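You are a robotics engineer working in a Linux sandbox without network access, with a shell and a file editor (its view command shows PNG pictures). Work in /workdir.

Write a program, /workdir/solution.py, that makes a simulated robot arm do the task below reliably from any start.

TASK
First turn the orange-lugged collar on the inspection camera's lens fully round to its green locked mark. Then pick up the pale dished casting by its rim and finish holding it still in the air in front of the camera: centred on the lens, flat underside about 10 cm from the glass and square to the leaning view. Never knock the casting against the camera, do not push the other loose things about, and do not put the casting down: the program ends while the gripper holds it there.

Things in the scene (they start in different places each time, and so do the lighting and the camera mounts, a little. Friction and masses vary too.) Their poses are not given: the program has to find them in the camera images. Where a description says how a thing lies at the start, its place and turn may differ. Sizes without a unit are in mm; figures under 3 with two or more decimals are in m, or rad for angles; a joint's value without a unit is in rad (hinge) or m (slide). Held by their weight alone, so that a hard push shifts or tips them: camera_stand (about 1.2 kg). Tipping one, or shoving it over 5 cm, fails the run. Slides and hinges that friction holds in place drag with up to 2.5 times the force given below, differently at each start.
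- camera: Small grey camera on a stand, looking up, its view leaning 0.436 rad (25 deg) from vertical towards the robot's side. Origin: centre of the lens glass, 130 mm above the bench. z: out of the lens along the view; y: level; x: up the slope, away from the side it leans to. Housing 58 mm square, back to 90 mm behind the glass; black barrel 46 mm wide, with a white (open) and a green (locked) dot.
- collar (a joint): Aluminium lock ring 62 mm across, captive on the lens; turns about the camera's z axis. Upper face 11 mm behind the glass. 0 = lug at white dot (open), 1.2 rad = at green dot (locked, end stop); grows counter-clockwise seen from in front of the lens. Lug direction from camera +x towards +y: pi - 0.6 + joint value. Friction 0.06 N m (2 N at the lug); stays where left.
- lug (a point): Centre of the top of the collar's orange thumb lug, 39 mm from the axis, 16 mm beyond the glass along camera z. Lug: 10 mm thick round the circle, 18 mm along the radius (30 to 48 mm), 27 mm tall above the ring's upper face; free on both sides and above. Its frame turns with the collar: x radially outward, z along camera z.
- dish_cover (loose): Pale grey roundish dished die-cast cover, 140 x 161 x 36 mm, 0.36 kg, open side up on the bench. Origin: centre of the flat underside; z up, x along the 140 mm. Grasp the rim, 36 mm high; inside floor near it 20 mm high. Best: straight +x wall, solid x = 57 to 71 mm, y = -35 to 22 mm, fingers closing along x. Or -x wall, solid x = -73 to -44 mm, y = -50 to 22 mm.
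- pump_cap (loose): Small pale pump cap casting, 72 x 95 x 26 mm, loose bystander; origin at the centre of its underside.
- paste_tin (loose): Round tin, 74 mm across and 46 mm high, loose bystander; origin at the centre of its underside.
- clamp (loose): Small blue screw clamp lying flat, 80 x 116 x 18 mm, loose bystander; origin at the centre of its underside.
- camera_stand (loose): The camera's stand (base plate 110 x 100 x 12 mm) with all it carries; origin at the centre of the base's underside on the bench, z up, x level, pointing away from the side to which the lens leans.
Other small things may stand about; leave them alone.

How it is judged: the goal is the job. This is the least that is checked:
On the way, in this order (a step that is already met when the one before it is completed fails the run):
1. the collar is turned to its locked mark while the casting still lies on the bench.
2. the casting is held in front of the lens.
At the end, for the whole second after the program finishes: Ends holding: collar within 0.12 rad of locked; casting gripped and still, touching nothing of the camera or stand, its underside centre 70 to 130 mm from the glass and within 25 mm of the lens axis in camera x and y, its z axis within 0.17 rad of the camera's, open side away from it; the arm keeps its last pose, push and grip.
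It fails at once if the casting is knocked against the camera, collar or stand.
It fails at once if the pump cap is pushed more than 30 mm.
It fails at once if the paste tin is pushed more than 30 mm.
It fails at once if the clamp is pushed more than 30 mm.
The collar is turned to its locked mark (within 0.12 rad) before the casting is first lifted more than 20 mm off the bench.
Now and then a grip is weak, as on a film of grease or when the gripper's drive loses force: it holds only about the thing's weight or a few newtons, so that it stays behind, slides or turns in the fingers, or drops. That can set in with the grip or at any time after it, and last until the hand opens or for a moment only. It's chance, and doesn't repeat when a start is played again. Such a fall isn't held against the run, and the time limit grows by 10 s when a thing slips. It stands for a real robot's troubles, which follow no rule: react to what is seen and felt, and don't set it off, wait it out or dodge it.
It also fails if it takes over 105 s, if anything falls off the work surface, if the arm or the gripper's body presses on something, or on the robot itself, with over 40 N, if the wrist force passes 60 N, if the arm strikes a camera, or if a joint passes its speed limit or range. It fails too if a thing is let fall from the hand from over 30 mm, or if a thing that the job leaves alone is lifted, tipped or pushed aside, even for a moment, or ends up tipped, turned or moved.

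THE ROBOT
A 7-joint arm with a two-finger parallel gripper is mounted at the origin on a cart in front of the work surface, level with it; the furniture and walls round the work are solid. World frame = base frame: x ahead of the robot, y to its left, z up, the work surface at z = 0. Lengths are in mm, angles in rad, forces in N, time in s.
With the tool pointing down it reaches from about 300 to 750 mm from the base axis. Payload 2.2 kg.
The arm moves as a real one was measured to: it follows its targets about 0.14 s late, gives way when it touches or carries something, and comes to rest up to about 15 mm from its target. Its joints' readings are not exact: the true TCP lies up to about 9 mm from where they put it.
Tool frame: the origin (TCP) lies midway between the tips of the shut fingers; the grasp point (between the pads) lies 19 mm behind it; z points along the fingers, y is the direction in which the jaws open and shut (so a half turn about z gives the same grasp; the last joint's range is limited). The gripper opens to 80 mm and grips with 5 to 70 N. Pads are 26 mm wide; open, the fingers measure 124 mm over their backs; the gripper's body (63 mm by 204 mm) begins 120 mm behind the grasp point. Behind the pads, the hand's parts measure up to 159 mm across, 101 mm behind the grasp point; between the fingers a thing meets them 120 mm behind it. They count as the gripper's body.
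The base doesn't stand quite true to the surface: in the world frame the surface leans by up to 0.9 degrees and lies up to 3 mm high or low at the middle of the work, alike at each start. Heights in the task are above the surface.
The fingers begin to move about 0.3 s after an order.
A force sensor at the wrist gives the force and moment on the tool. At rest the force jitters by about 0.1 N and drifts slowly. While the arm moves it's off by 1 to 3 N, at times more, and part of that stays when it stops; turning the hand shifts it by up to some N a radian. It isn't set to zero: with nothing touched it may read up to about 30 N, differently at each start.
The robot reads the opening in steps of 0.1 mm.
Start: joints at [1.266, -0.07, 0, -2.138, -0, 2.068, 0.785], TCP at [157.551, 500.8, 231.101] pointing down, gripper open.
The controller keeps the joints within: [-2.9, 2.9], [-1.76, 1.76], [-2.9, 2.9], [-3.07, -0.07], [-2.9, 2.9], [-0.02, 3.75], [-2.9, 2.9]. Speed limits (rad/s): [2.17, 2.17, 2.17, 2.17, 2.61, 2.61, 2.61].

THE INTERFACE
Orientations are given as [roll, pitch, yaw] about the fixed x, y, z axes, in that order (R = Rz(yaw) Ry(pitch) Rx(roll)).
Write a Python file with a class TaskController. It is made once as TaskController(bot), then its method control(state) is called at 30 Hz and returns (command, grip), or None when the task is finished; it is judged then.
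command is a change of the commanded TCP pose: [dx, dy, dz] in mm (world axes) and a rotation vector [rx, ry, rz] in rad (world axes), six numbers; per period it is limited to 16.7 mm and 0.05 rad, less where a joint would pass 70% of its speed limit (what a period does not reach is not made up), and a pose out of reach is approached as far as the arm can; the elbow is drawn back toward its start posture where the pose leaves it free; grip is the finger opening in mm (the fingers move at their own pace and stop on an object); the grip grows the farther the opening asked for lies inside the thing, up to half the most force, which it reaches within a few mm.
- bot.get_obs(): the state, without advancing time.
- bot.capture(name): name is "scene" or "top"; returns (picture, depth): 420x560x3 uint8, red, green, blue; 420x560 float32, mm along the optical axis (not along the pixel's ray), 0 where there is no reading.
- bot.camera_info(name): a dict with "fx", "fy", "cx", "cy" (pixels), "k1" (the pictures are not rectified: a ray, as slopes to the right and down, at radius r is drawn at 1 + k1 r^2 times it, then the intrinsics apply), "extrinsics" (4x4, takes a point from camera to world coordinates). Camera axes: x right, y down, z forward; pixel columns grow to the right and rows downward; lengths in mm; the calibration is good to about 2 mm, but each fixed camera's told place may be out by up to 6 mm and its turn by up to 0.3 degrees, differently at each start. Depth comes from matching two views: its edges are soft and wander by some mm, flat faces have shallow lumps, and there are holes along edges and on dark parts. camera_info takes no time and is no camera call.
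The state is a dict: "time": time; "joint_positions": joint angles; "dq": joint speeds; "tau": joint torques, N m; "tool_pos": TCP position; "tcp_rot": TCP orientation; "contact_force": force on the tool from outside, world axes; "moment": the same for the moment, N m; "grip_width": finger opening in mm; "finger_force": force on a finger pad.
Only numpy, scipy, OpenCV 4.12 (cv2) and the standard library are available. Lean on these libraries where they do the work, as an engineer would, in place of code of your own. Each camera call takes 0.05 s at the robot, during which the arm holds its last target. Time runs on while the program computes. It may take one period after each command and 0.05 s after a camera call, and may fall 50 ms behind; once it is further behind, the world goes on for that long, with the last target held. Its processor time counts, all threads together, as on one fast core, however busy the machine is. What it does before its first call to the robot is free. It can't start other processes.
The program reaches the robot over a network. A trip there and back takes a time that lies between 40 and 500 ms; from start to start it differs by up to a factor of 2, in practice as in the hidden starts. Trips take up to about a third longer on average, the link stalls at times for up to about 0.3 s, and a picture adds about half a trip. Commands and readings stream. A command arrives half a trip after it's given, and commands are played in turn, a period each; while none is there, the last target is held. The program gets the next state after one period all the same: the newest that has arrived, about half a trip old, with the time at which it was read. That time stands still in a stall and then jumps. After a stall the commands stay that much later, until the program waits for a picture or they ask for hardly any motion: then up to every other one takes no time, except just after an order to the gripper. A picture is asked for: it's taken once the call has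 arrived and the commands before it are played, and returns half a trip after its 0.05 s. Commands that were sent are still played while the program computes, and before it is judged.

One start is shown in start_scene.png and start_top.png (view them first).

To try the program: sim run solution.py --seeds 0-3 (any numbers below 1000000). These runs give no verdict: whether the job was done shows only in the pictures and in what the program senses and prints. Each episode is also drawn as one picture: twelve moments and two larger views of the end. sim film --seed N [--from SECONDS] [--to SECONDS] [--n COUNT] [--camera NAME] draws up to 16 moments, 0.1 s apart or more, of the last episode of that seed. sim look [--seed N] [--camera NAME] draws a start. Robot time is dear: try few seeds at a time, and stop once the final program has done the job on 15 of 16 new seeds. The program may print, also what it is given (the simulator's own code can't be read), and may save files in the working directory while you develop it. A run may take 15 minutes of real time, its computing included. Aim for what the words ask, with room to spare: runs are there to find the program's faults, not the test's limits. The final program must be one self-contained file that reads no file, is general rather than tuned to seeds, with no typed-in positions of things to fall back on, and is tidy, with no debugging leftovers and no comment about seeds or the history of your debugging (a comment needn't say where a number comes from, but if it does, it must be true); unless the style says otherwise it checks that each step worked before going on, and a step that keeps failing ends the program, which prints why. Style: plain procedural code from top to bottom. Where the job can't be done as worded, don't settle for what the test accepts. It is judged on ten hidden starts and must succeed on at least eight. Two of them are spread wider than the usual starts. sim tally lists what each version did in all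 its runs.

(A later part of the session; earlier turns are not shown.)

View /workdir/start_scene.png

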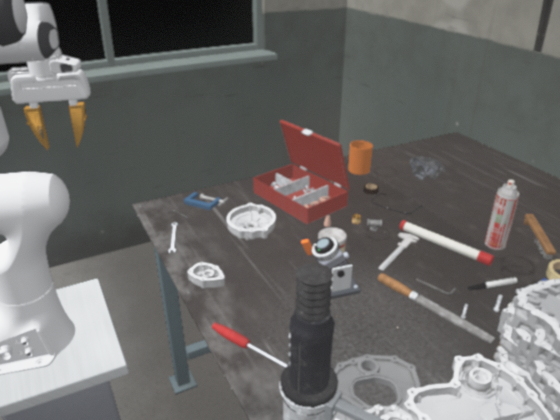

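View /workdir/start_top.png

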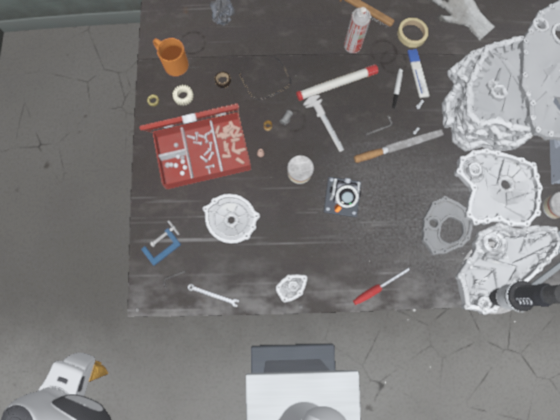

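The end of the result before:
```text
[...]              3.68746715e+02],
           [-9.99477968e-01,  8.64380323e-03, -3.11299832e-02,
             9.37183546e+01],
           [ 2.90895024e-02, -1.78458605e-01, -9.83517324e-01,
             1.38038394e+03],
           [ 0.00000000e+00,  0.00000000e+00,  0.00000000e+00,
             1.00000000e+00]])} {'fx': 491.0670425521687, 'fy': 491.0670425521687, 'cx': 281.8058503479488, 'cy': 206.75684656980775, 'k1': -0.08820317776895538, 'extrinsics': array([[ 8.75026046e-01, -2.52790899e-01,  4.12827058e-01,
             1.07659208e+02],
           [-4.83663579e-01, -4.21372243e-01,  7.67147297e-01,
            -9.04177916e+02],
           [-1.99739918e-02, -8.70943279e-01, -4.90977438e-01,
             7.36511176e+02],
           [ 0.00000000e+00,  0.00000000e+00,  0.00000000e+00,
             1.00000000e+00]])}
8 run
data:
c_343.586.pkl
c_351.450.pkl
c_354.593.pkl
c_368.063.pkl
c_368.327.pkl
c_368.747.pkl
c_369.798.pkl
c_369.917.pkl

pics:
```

```bash
cd /workdir/data; i=0; for t in 368.327 368.063 354.593 369.798 369.917 343.586 351.450 368.747; do mv c_$t.pkl s$i.pkl; i=$((i+1)); done; cd ..
cat > dev/common.py <<'E'
import numpy as np, pickle, cv2
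def load(i): return pickle.load(open(f'/workdir/data/s{i}.pkl','rb'))
def rays(info):
    u,v=np.meshgrid(np.arange(560),np.arange(420))
    xd=(u-info['cx'])/info['fx']; yd=(v-info['cy'])/info['fy']
    x,y=xd.copy(),yd.copy()
    for _ in range(12):
        s=1+info['k1']*(x*x+y*y); x,y=xd/s,yd/s
    return np.dstack([x,y,np.ones_like(x)])
def cloud(depth,info):
    T=np.array(info['extrinsics'])
    P=(rays(info)*depth[...,None])@T[:3,:3].T+T[:3,3]
    P[depth<=0]=np.nan
    return P
def proj(p,info):
    T=np.array(info['extrinsics']); c=(np.asarray(p)-T[:3,3])@T[:3,:3]
    x=c[...,0]/c[...,2];y=c[...,1]/c[...,2];s=1+info['k1']*(x*x+y*y)
    return np.stack([info['fx']*x*s+info['cx'],info['fy']*y*s+info['cy']],-1)
E
cat > dev/v1.py <<'E'
from common import *
for n in('top','scene'):
    ims=[cv2.cvtColor(load(i)[n][0][0],cv2.COLOR_RGB2BGR) for i in range(8)]
    ims=[m[60:340,100:460] if n=='top' else m[100:380,120:480] for m in ims]
    cv2.imwrite(f'/workdir/pics/all_{n}.png',cv2.resize(np.vstack([np.hstack(ims[:4]),np.hstack(ims[4:])]),None,fx=1.35,fy=1.35,interpolation=cv2.INTER_CUBIC))
E
cd dev; python3 v1.py
```

View /workdir/pics/all_top.png

View /workdir/pics/all_scene.png

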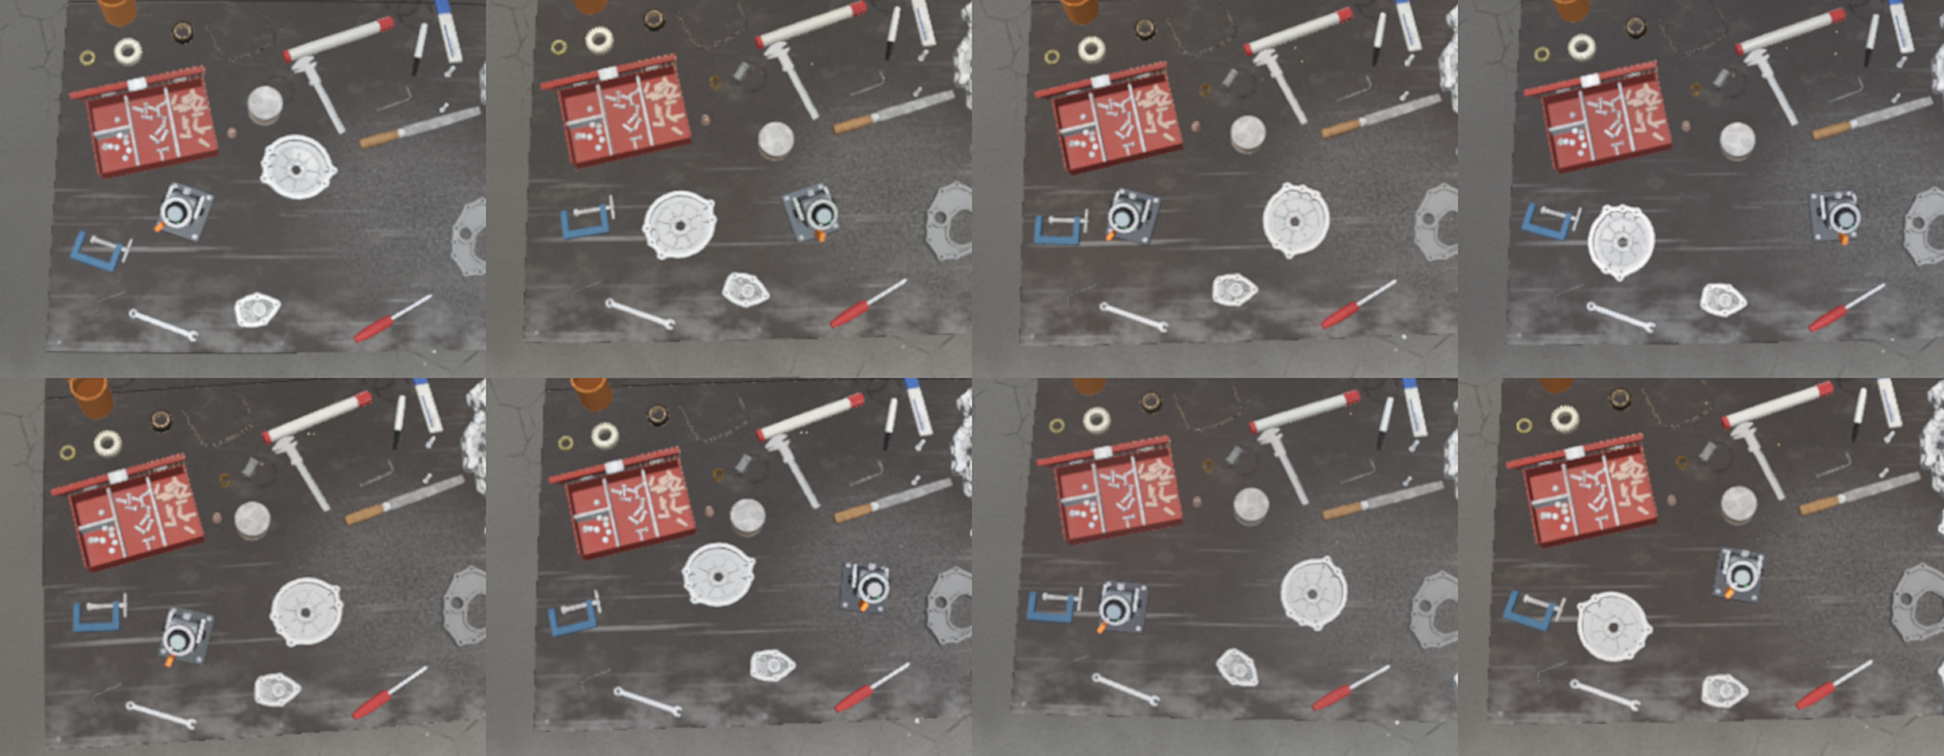

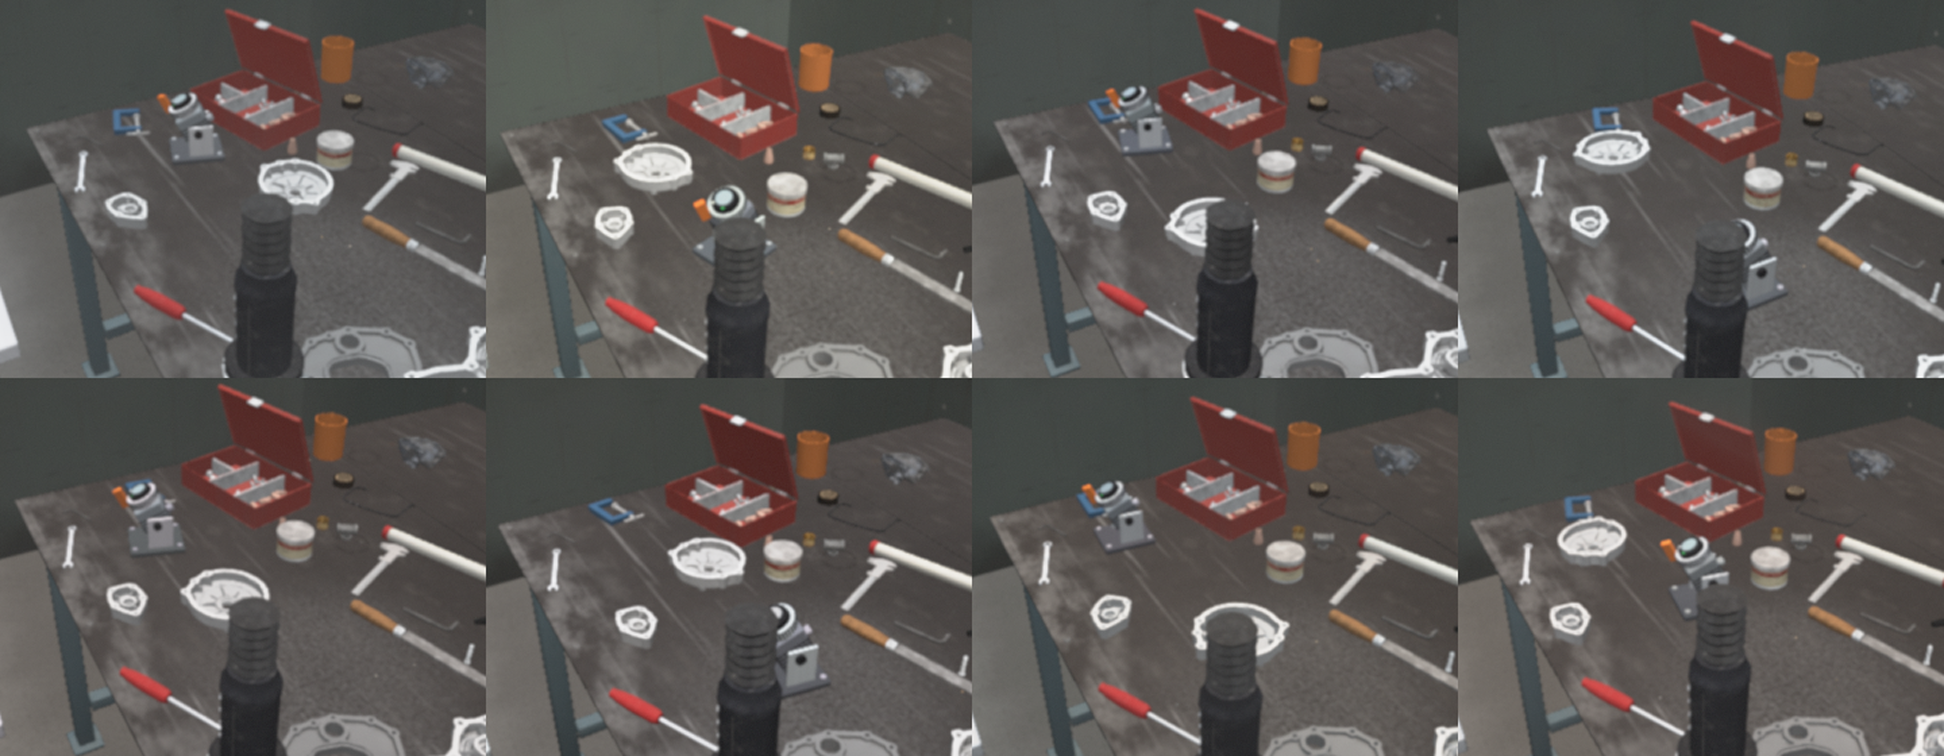

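```bash
cd /workdir/dev; cat > v2.py <<'E'
from common import *
cams=[(185,212),(815-486,213),(1133-972,215),(1838-1458,216),(185,635-378),(866-486,587-378),(1120-972,607-378),(1740-1458,575-378)]
dish=[(298,167),(680-486,224),(1296-972,220),(1622-1458,241),(306,612-378),(719-486,575-378),(1314-972,593-378),(1613-1458,626-378)]
for nm,L,zm in(('cam',cams,150),('dish',dish,45)):
    rows=[]
    for i in range(8):
        d=load(i); u=int(L[i][0]/1.35+100); v=int(L[i][1]/1.35+60)
        im=np.mean([c[0] for c in d['top']],0).astype(np.uint8)
        P=cloud(d['top'][0][1],d['top_info'])
        r=30 if nm=='cam' else 36
        a=cv2.resize(im[v-r:v+r,u-r:u+r,::-1],(440,440),interpolation=cv2.INTER_CUBIC)
        z=P[v-r:v+r,u-r:u+r,2]
        b=cv2.applyColorMap(np.clip(np.nan_to_num(z+5)/zm*255,0,255).astype(np.uint8),cv2.COLORMAP_TURBO); b[np.isnan(z)]=0
        rows.append(np.vstack([a,cv2.resize(b,(440,440),interpolation=cv2.INTER_NEAREST)]))
        print(nm,i,P[v,u], np.nanstd([c[1][v-r:v+r,u-r:u+r] for c in d['top']],0).mean(), np.std([c[0] for c in d['top']],0).mean())
    cv2.imwrite(f'/workdir/pics/z_{nm}.png',np.vstack([np.hstack(rows[:4]),np.hstack(rows[4:])]))
E
python3 v2.py
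```

View /workdir/pics/z_cam.png

View /workdir/pics/z_dish.png

```text
cam 0 [597.08915221 195.70110915 130.17776857] 29.702747 0.32560755509337386
cam 1 [ 561.28757265 -102.92795322  127.14233981] 34.866467 0.32681391864398285
cam 2 [580.34486459 235.53846806 127.57826632] 27.740755 0.3261433719145657
cam 3 [ 566.69750927 -205.08692216  130.08709353] 29.998854 0.33259645854282377
cam 4 [521.41991889 182.58470833 123.83944204] 34.884533 0.3298479538319897
cam 5 [ 587.17299167 -212.81095965  119.92892429] 32.326614 0.3271766144035415
cam 6 [534.63321519 250.6055912  127.4268354 ] 37.354645 0.3253638217624794
cam 7 [604.43972298 -28.45425289 127.15561924] 30.699524 0.3249532156910975
dish 0 [722.67290787 -40.31640855   1.31719876] 12.347697 0.32560755509337386
dish 1 [563.24601716 171.2402359   -4.82647014] 10.283024 0.32681391864398285
dish 2 [ 582.58143955 -110.06864925    1.22891183] 12.535998 0.3261433719145657
dish 3 [538.86390422 242.86301021   1.77338933] 11.018329 0.33259645854282377
dish 4 [nan nan nan] 13.173608 0.3298479538319897
dish 5 [651.52381193  87.43531143  -7.96167078] 17.181395 0.3271766144035415
dish 6 [ 5.93540133e+02 -1.59303125e+02  2.97636949e-01] 12.117948 0.3253638217624794
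dish 7 [520.03164176 234.17247988  -7.34077002] 12.88326 0.3249532156910975
```

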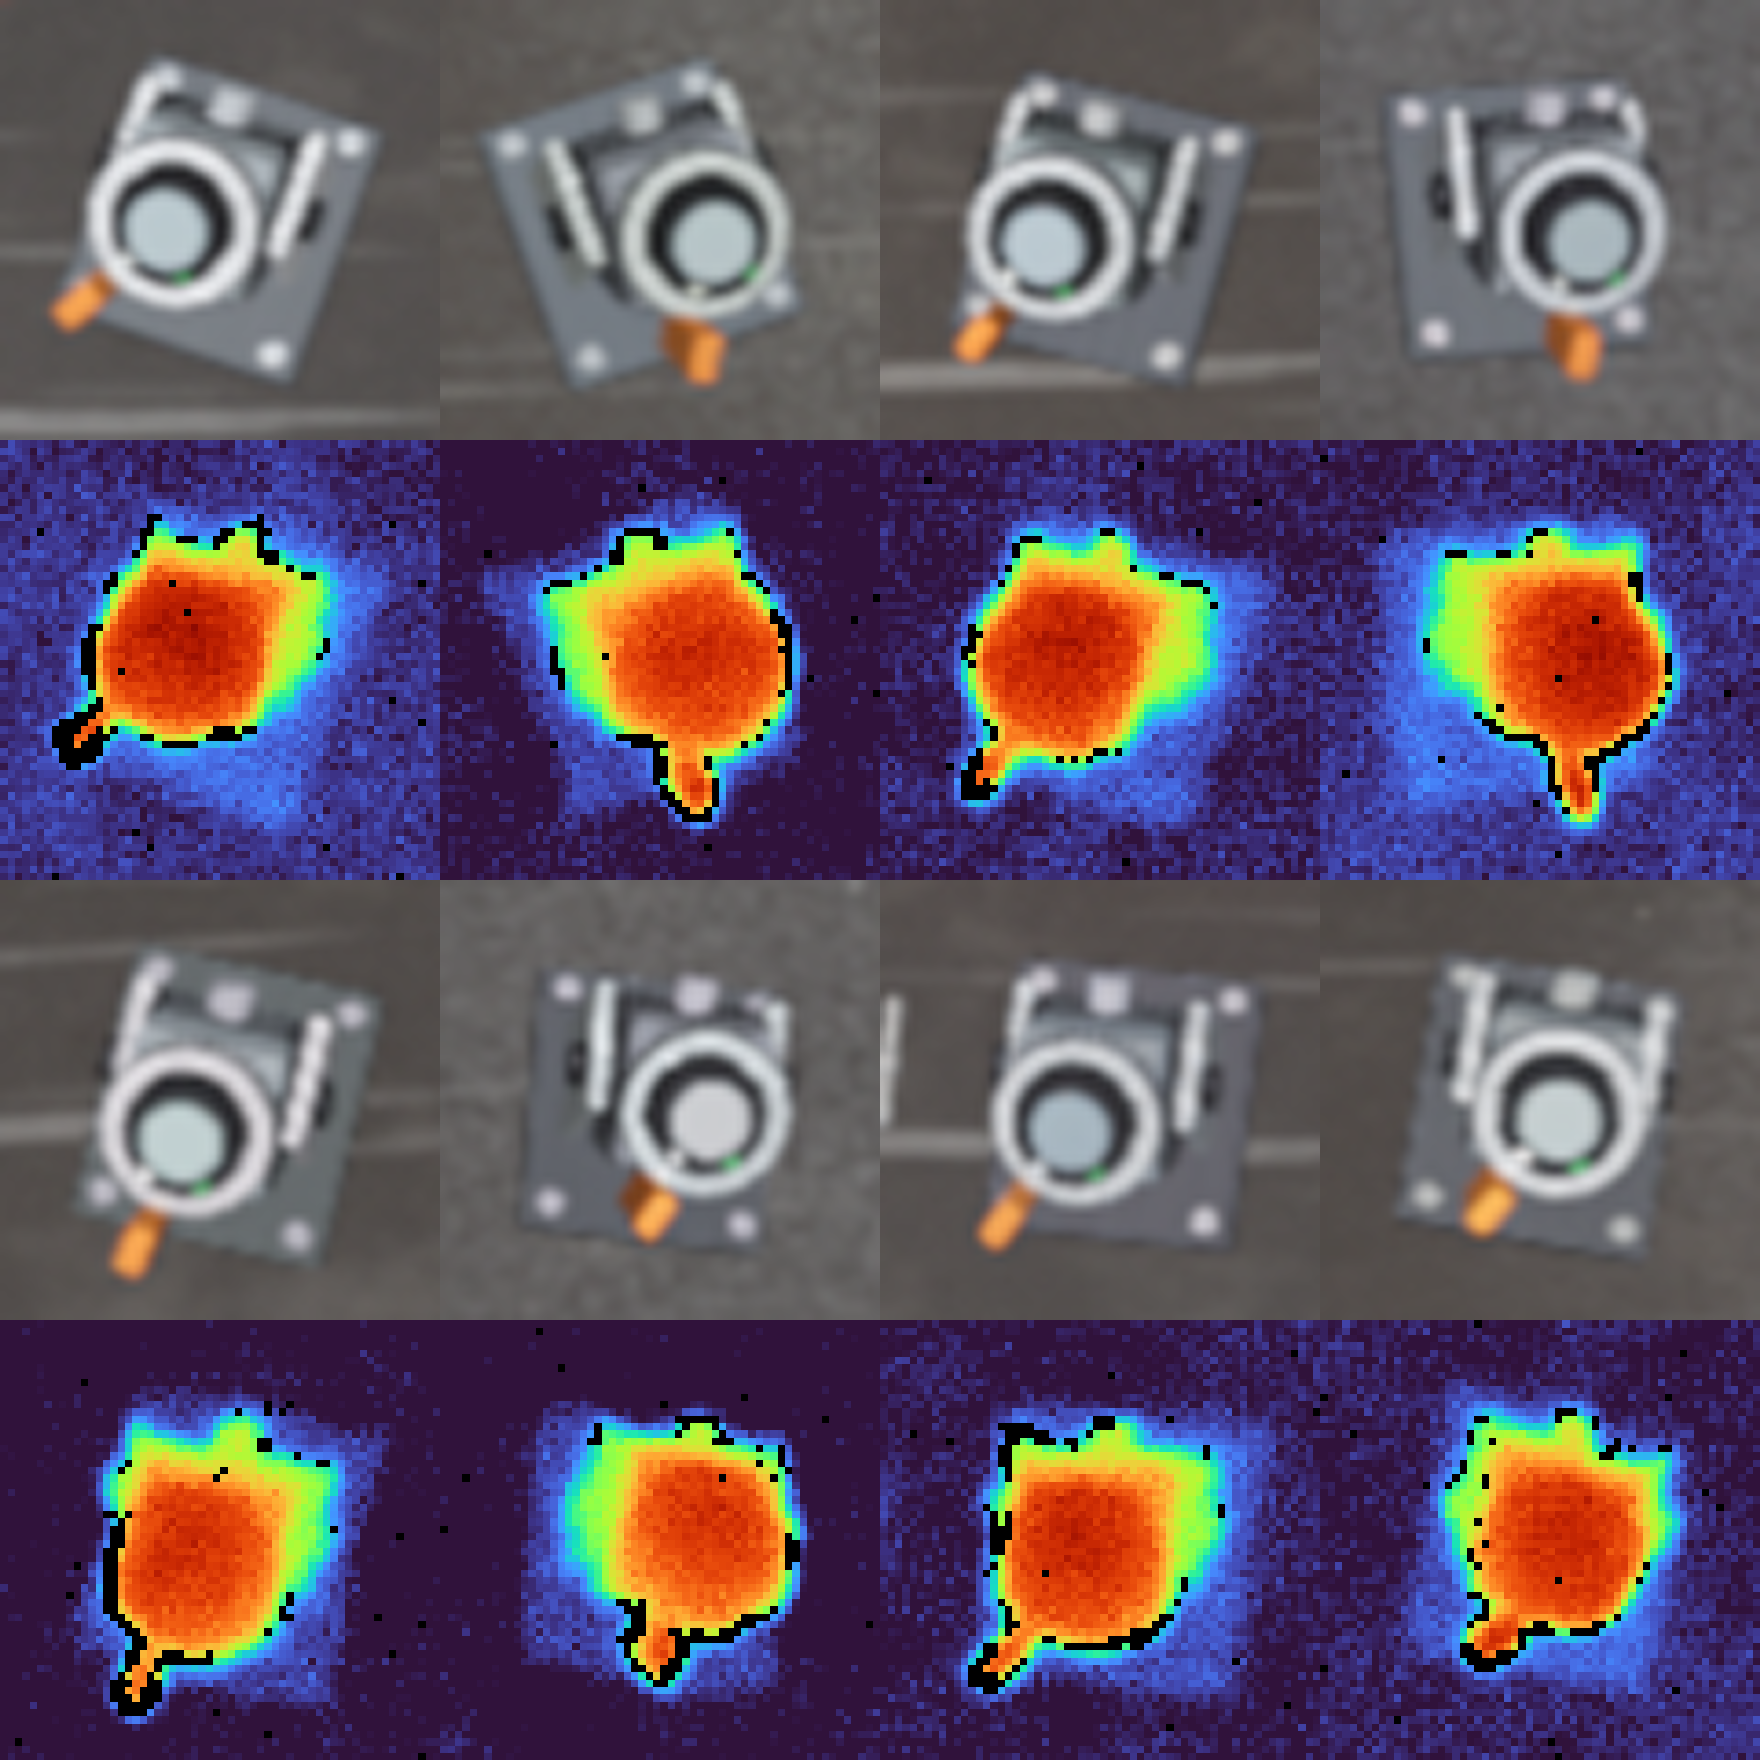

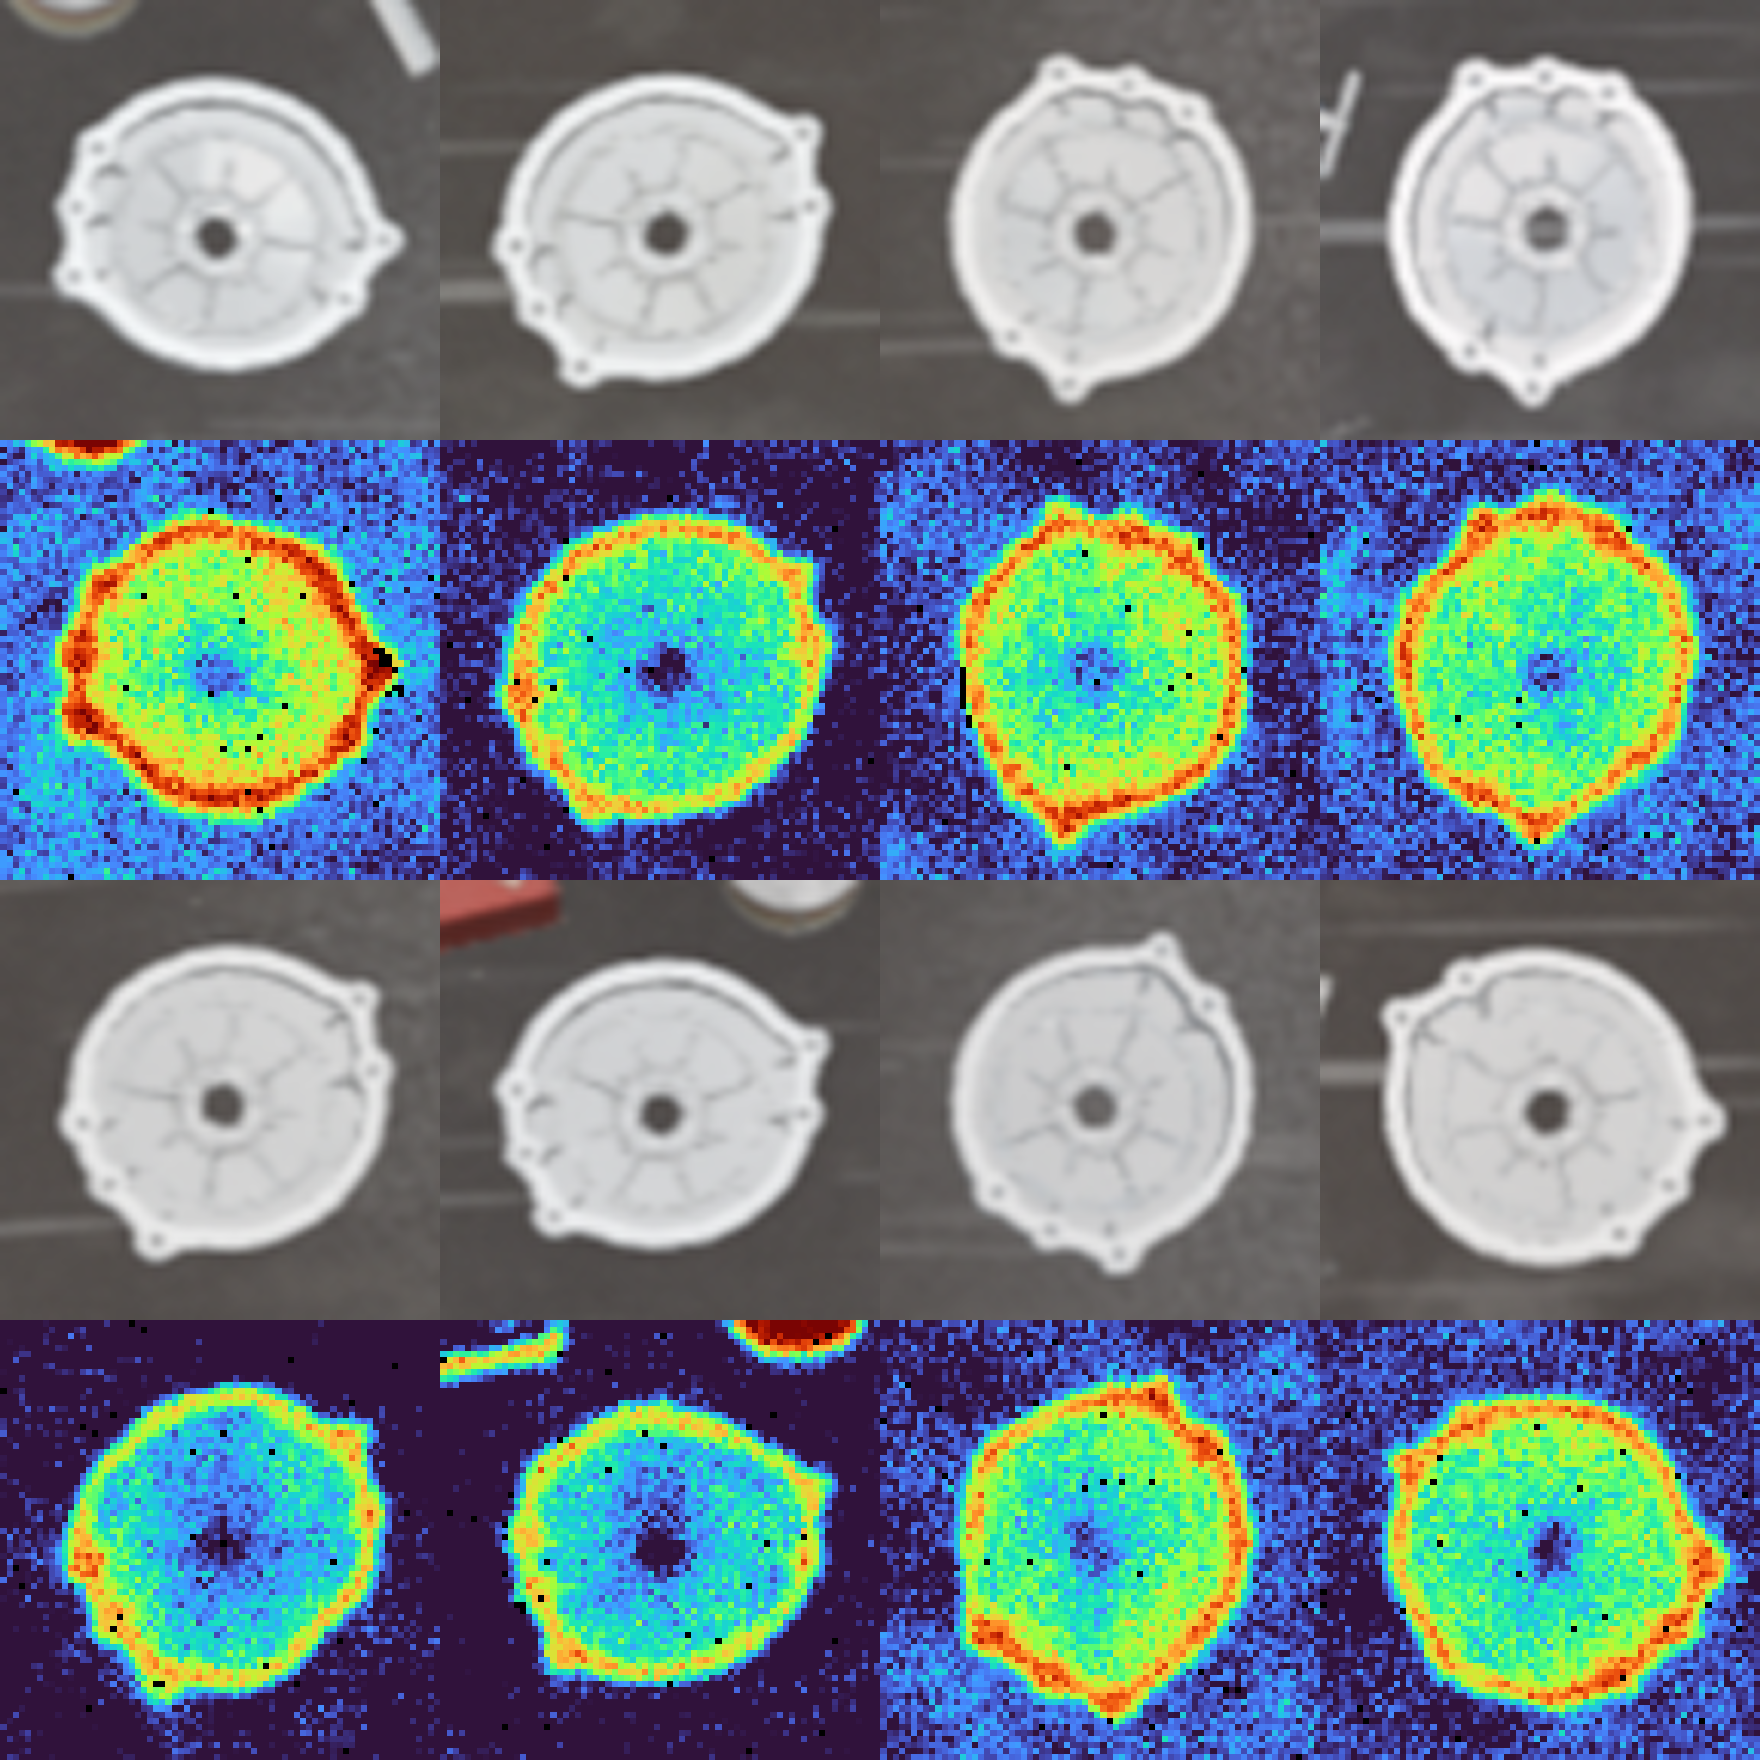

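```bash
cd /workdir/dev; cat >> common.py <<'E'
def plane(P):
    Q=P.reshape(-1,3); Q=Q[(Q[:,0]>380)&(Q[:,0]<800)&(abs(Q[:,1])<380)&(abs(Q[:,2])<25)]
    A=np.c_[Q[:,0]-580,Q[:,1],np.ones(len(Q))]; k=np.ones(len(Q),bool)
    for t in(10,6,5,4,4):
        c=np.linalg.lstsq(A[k],Q[k,2],rcond=None)[0]; k=abs(A@c-Q[:,2])<t
    return c,k.mean()
def samp(im,pts,info):
    uv=proj(pts,info).astype(np.float32)
    return cv2.remap(im,uv[...,0],uv[...,1],cv2.INTER_CUBIC)
E
cat > v3.py <<'E'
from common import *
dish=[(722,-40),(563,171),(582,-110),(539,243),(555,-60),(651,87),(593,-159),(520,234)]
out=[];prof=[]
for i in range(8):
    d=load(i)
    for n in('scene','top'):
        P=cloud(d[n][0][1],d[n+'_info']); c,k=plane(P); print(i,n,c.round(4),round(k,2))
    im=d['top'][0][0].astype(np.float32).mean(2)
    ctr=np.array(dish[i],float)
    for it in range(4):
        g=np.arange(-110,110,0.5); X,Y=np.meshgrid(g+ctr[0],g+ctr[1]); Z=c[0]*(X-580)+c[1]*Y+c[2]+34
        o=samp(im,np.dstack([X,Y,Z]),d['top_info'])
        m=(o>(np.median(o[150:290,150:290])+np.percentile(o,20))/2).astype(np.uint8)
        cs=max(cv2.findContours(m,cv2.RETR_EXTERNAL,cv2.CHAIN_APPROX_NONE)[0],key=cv2.contourArea)[:,0]*0.5-110
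        from scipy.optimize import least_squares
        r=least_squares(lambda p:np.hypot(*(cs-p[:2]).T)-p[2],[*cs.mean(0),70],loss='cauchy',f_scale=.7).x
        ctr+=r[:2]
    a=np.arctan2(cs[:,1],cs[:,0]); pr=np.interp(np.radians(np.arange(360)),a,np.hypot(*cs.T),period=2*np.pi)
    if prof:
        s=np.argmax([np.roll(pr,-s)@prof[0] for s in range(360)])
    else: s=np.argmax(pr)-90
    prof.append(np.roll(pr,-s)); print('   dish',ctr,r[2],s)
    out.append(cv2.warpAffine(o,cv2.getRotationMatrix2D((220,220),float(s),1),(440,440)))
pm=np.mean(prof,0); print(np.c_[np.arange(0,360,5),pm[::5],np.std(prof,0)[::5]].round(1).tolist())
np.save('prof.npy',pm)
a=np.radians(np.arange(360))
for t in range(-30,31,3):
    x=pm*np.cos(a-np.radians(t));y=pm*np.sin(a-np.radians(t)); print(t,x.min().round(1),x.max().round(1),np.ptp(x).round(1),y.min().round(1),y.max().round(1),np.ptp(y).round(1))
cv2.imwrite('../pics/a.png',cv2.resize(np.clip((np.mean(out,0)[::-1]-60)*1.5,0,255).astype(np.uint8),None,fx=2,fy=2))
E
python3 v3.py
```

View /workdir/pics/a.png

```text
0 scene [-1.2400e-02  3.6000e-03  6.2062e+00] 0.8
0 top [-7.6000e-03 -4.0000e-04  3.2689e+00] 0.67
   dish [712.72019025 -34.79012166] 74.09698265855101 175
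1 scene [-0.0097  0.0018  1.6324] 0.79
1 top [-6.7000e-03  1.9000e-03 -5.5408e+00] 0.64
   dish [554.73784448 169.78978909] 74.61600824526379 214
2 scene [-0.0055  0.0054  1.8858] 0.8
2 top [-4.6000e-03  1.3000e-03 -1.8824e+00] 0.65
   dish [ 578.63009268 -104.96572975] 74.47725292433519 77
3 scene [-6.5000e-03 -3.3000e-03 -5.3628e+00] 0.75
3 top [-0.0091 -0.0046  0.0872] 0.64
   dish [537.35196049 241.05834274] 73.63251495744949 89
4 scene [-0.0112 -0.0033 -0.6065] 0.77
4 top [-9.8000e-03 -9.0000e-04 -7.8054e+00] 0.64
   dish [563.98168411 -68.20117308] 74.49970869091604 213
5 scene [-0.0111 -0.0025  0.5595] 0.77
5 top [-5.9000e-03 -1.6000e-03 -8.1955e+00] 0.63
   dish [644.92027142  89.11603886] 72.84380503746301 200
6 scene [-3.6000e-03  1.0000e-04  4.7658e+00] 0.81
6 top [-0.0051 -0.0045 -2.4815] 0.64
   dish [ 588.94215255 -155.31087272] 74.13008272610351 250
7 scene [-0.0077  0.0027  0.9979] 0.79
7 top [-4.500e-03 -2.000e-03 -2.289e+00] 0.66
   dish [514.11305617 230.40343501] 72.97234075971603 329
[[0.0, 71.4, 0.7], [5.0, 71.8, 0.9], [10.0, 72.0, 0.6], [15.0, 71.8, 0.7], [20.0, 72.2, 0.6], [25.0, 72.9, 0.5], [30.0, 73.4, 0.5], [35.0, 74.4, 0.4], [40.0, 74.6, 0.5], [45.0, 74.7, 0.4], [50.0, 75.4, 0.4], [55.0, 75.9, 0.3], [60.0, 78.9, 0.4], [65.0, 79.6, 0.5], [70.0, 77.0, 0.9], [75.0, 76.5, 0.3], [80.0, 79.5, 0.4], [85.0, 85.7, 0.5], [90.0, 88.5, 0.7], [95.0, 82.9, 1.6], [100.0, 77.3, 1.0], [105.0, 76.0, 0.8], [110.0, 75.3, 0.8], [115.0, 74.9, 0.9], [120.0, 74.3, 0.9], [125.0, 74.1, 0.9], [130.0, 74.1, 1.0], [135.0, 73.5, 0.9], [140.0, 73.4, 1.0], [145.0, 73.1, 1.0], [150.0, 72.7, 0.9], [155.0, 72.8, 0.7], [160.0, 72.4, 0.8], [165.0, 72.0, 0.8], [170.0, 72.3, 0.7], [175.0, 72.6, 0.8], [180.0, 72.7, 0.8], [185.0, 73.0, 0.7], [190.0, 73.1, 0.7], [195.0, 72.8, 0.6], [200.0, 73.4, 0.6], [205.0, 73.4, 0.5], [210.0, 73.8, 0.5], [215.0, 74.4, 0.5], [220.0, 74.4, 0.4], [225.0, 74.5, 0.4], [230.0, 74.6, 0.3], [235.0, 76.2, 0.6], [240.0, 79.1, 0.3], [245.0, 78.5, 0.8], [250.0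, 75.5, 0.5], [255.0, 75.1, 0.7], [260.0, 75.1, 0.6], [265.0, 77.4, 0.5], [270.0, 77.9, 0.9], [275.0, 74.9, 0.9], [280.0, 74.2, 0.6], [285.0, 75.7, 0.7], [290.0, 81.3, 0.4], [295.0, 83.9, 0.8], [300.0, 82.1, 1.1], [305.0, 75.4, 1.2], [310.0, 72.5, 0.8], [315.0, 71.4, 0.8], [320.0, 71.4, 0.9], [325.0, 71.3, 0.9], [330.0, 71.0, 0.9], [335.0, 71.0, 0.9], [340.0, 70.8, 0.8], [345.0, 70.4, 0.8], [350.0, 70.5, 0.9], [355.0, 71.1, 0.7]]
-30 -72.9 71.1 144.0 -79.3 79.7 159.0
-27 -72.8 71.0 143.8 -79.3 80.2 159.6
-24 -72.8 71.0 143.7 -79.2 82.0 161.2
-21 -72.7 70.9 143.6 -78.8 83.5 162.3
-18 -72.4 70.8 143.2 -78.2 84.9 163.0
-15 -72.1 70.7 142.8 -77.4 86.1 163.5
-12 -72.3 70.5 142.8 -77.2 87.0 164.1
-9 -72.5 71.0 143.5 -77.8 87.7 165.5
-6 -72.6 71.2 143.8 -78.2 88.2 166.4
-3 -72.7 71.4 144.1 -78.3 88.5 166.8
0 -72.9 71.5 144.4 -78.3 88.5 166.8
3 -73.0 71.8 144.8 -78.7 88.4 167.1
6 -73.2 72.0 145.2 -80.0 88.0 168.0
9 -73.3 72.1 145.4 -81.1 87.4 168.6
12 -73.2 72.0 145.2 -82.1 86.6 168.7
15 -73.1 72.0 145.2 -82.9 85.5 168.4
18 -73.4 72.4 145.9 -83.4 84.2 167.7
21 -73.5 72.8 146.3 -83.8 82.8 166.6
24 -73.6 73.1 146.7 -83.9 81.2 165.1
27 -73.9 73.7 147.6 -83.9 79.4 163.2
30 -74.2 74.1 148.3 -83.7 77.3 161.0
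```

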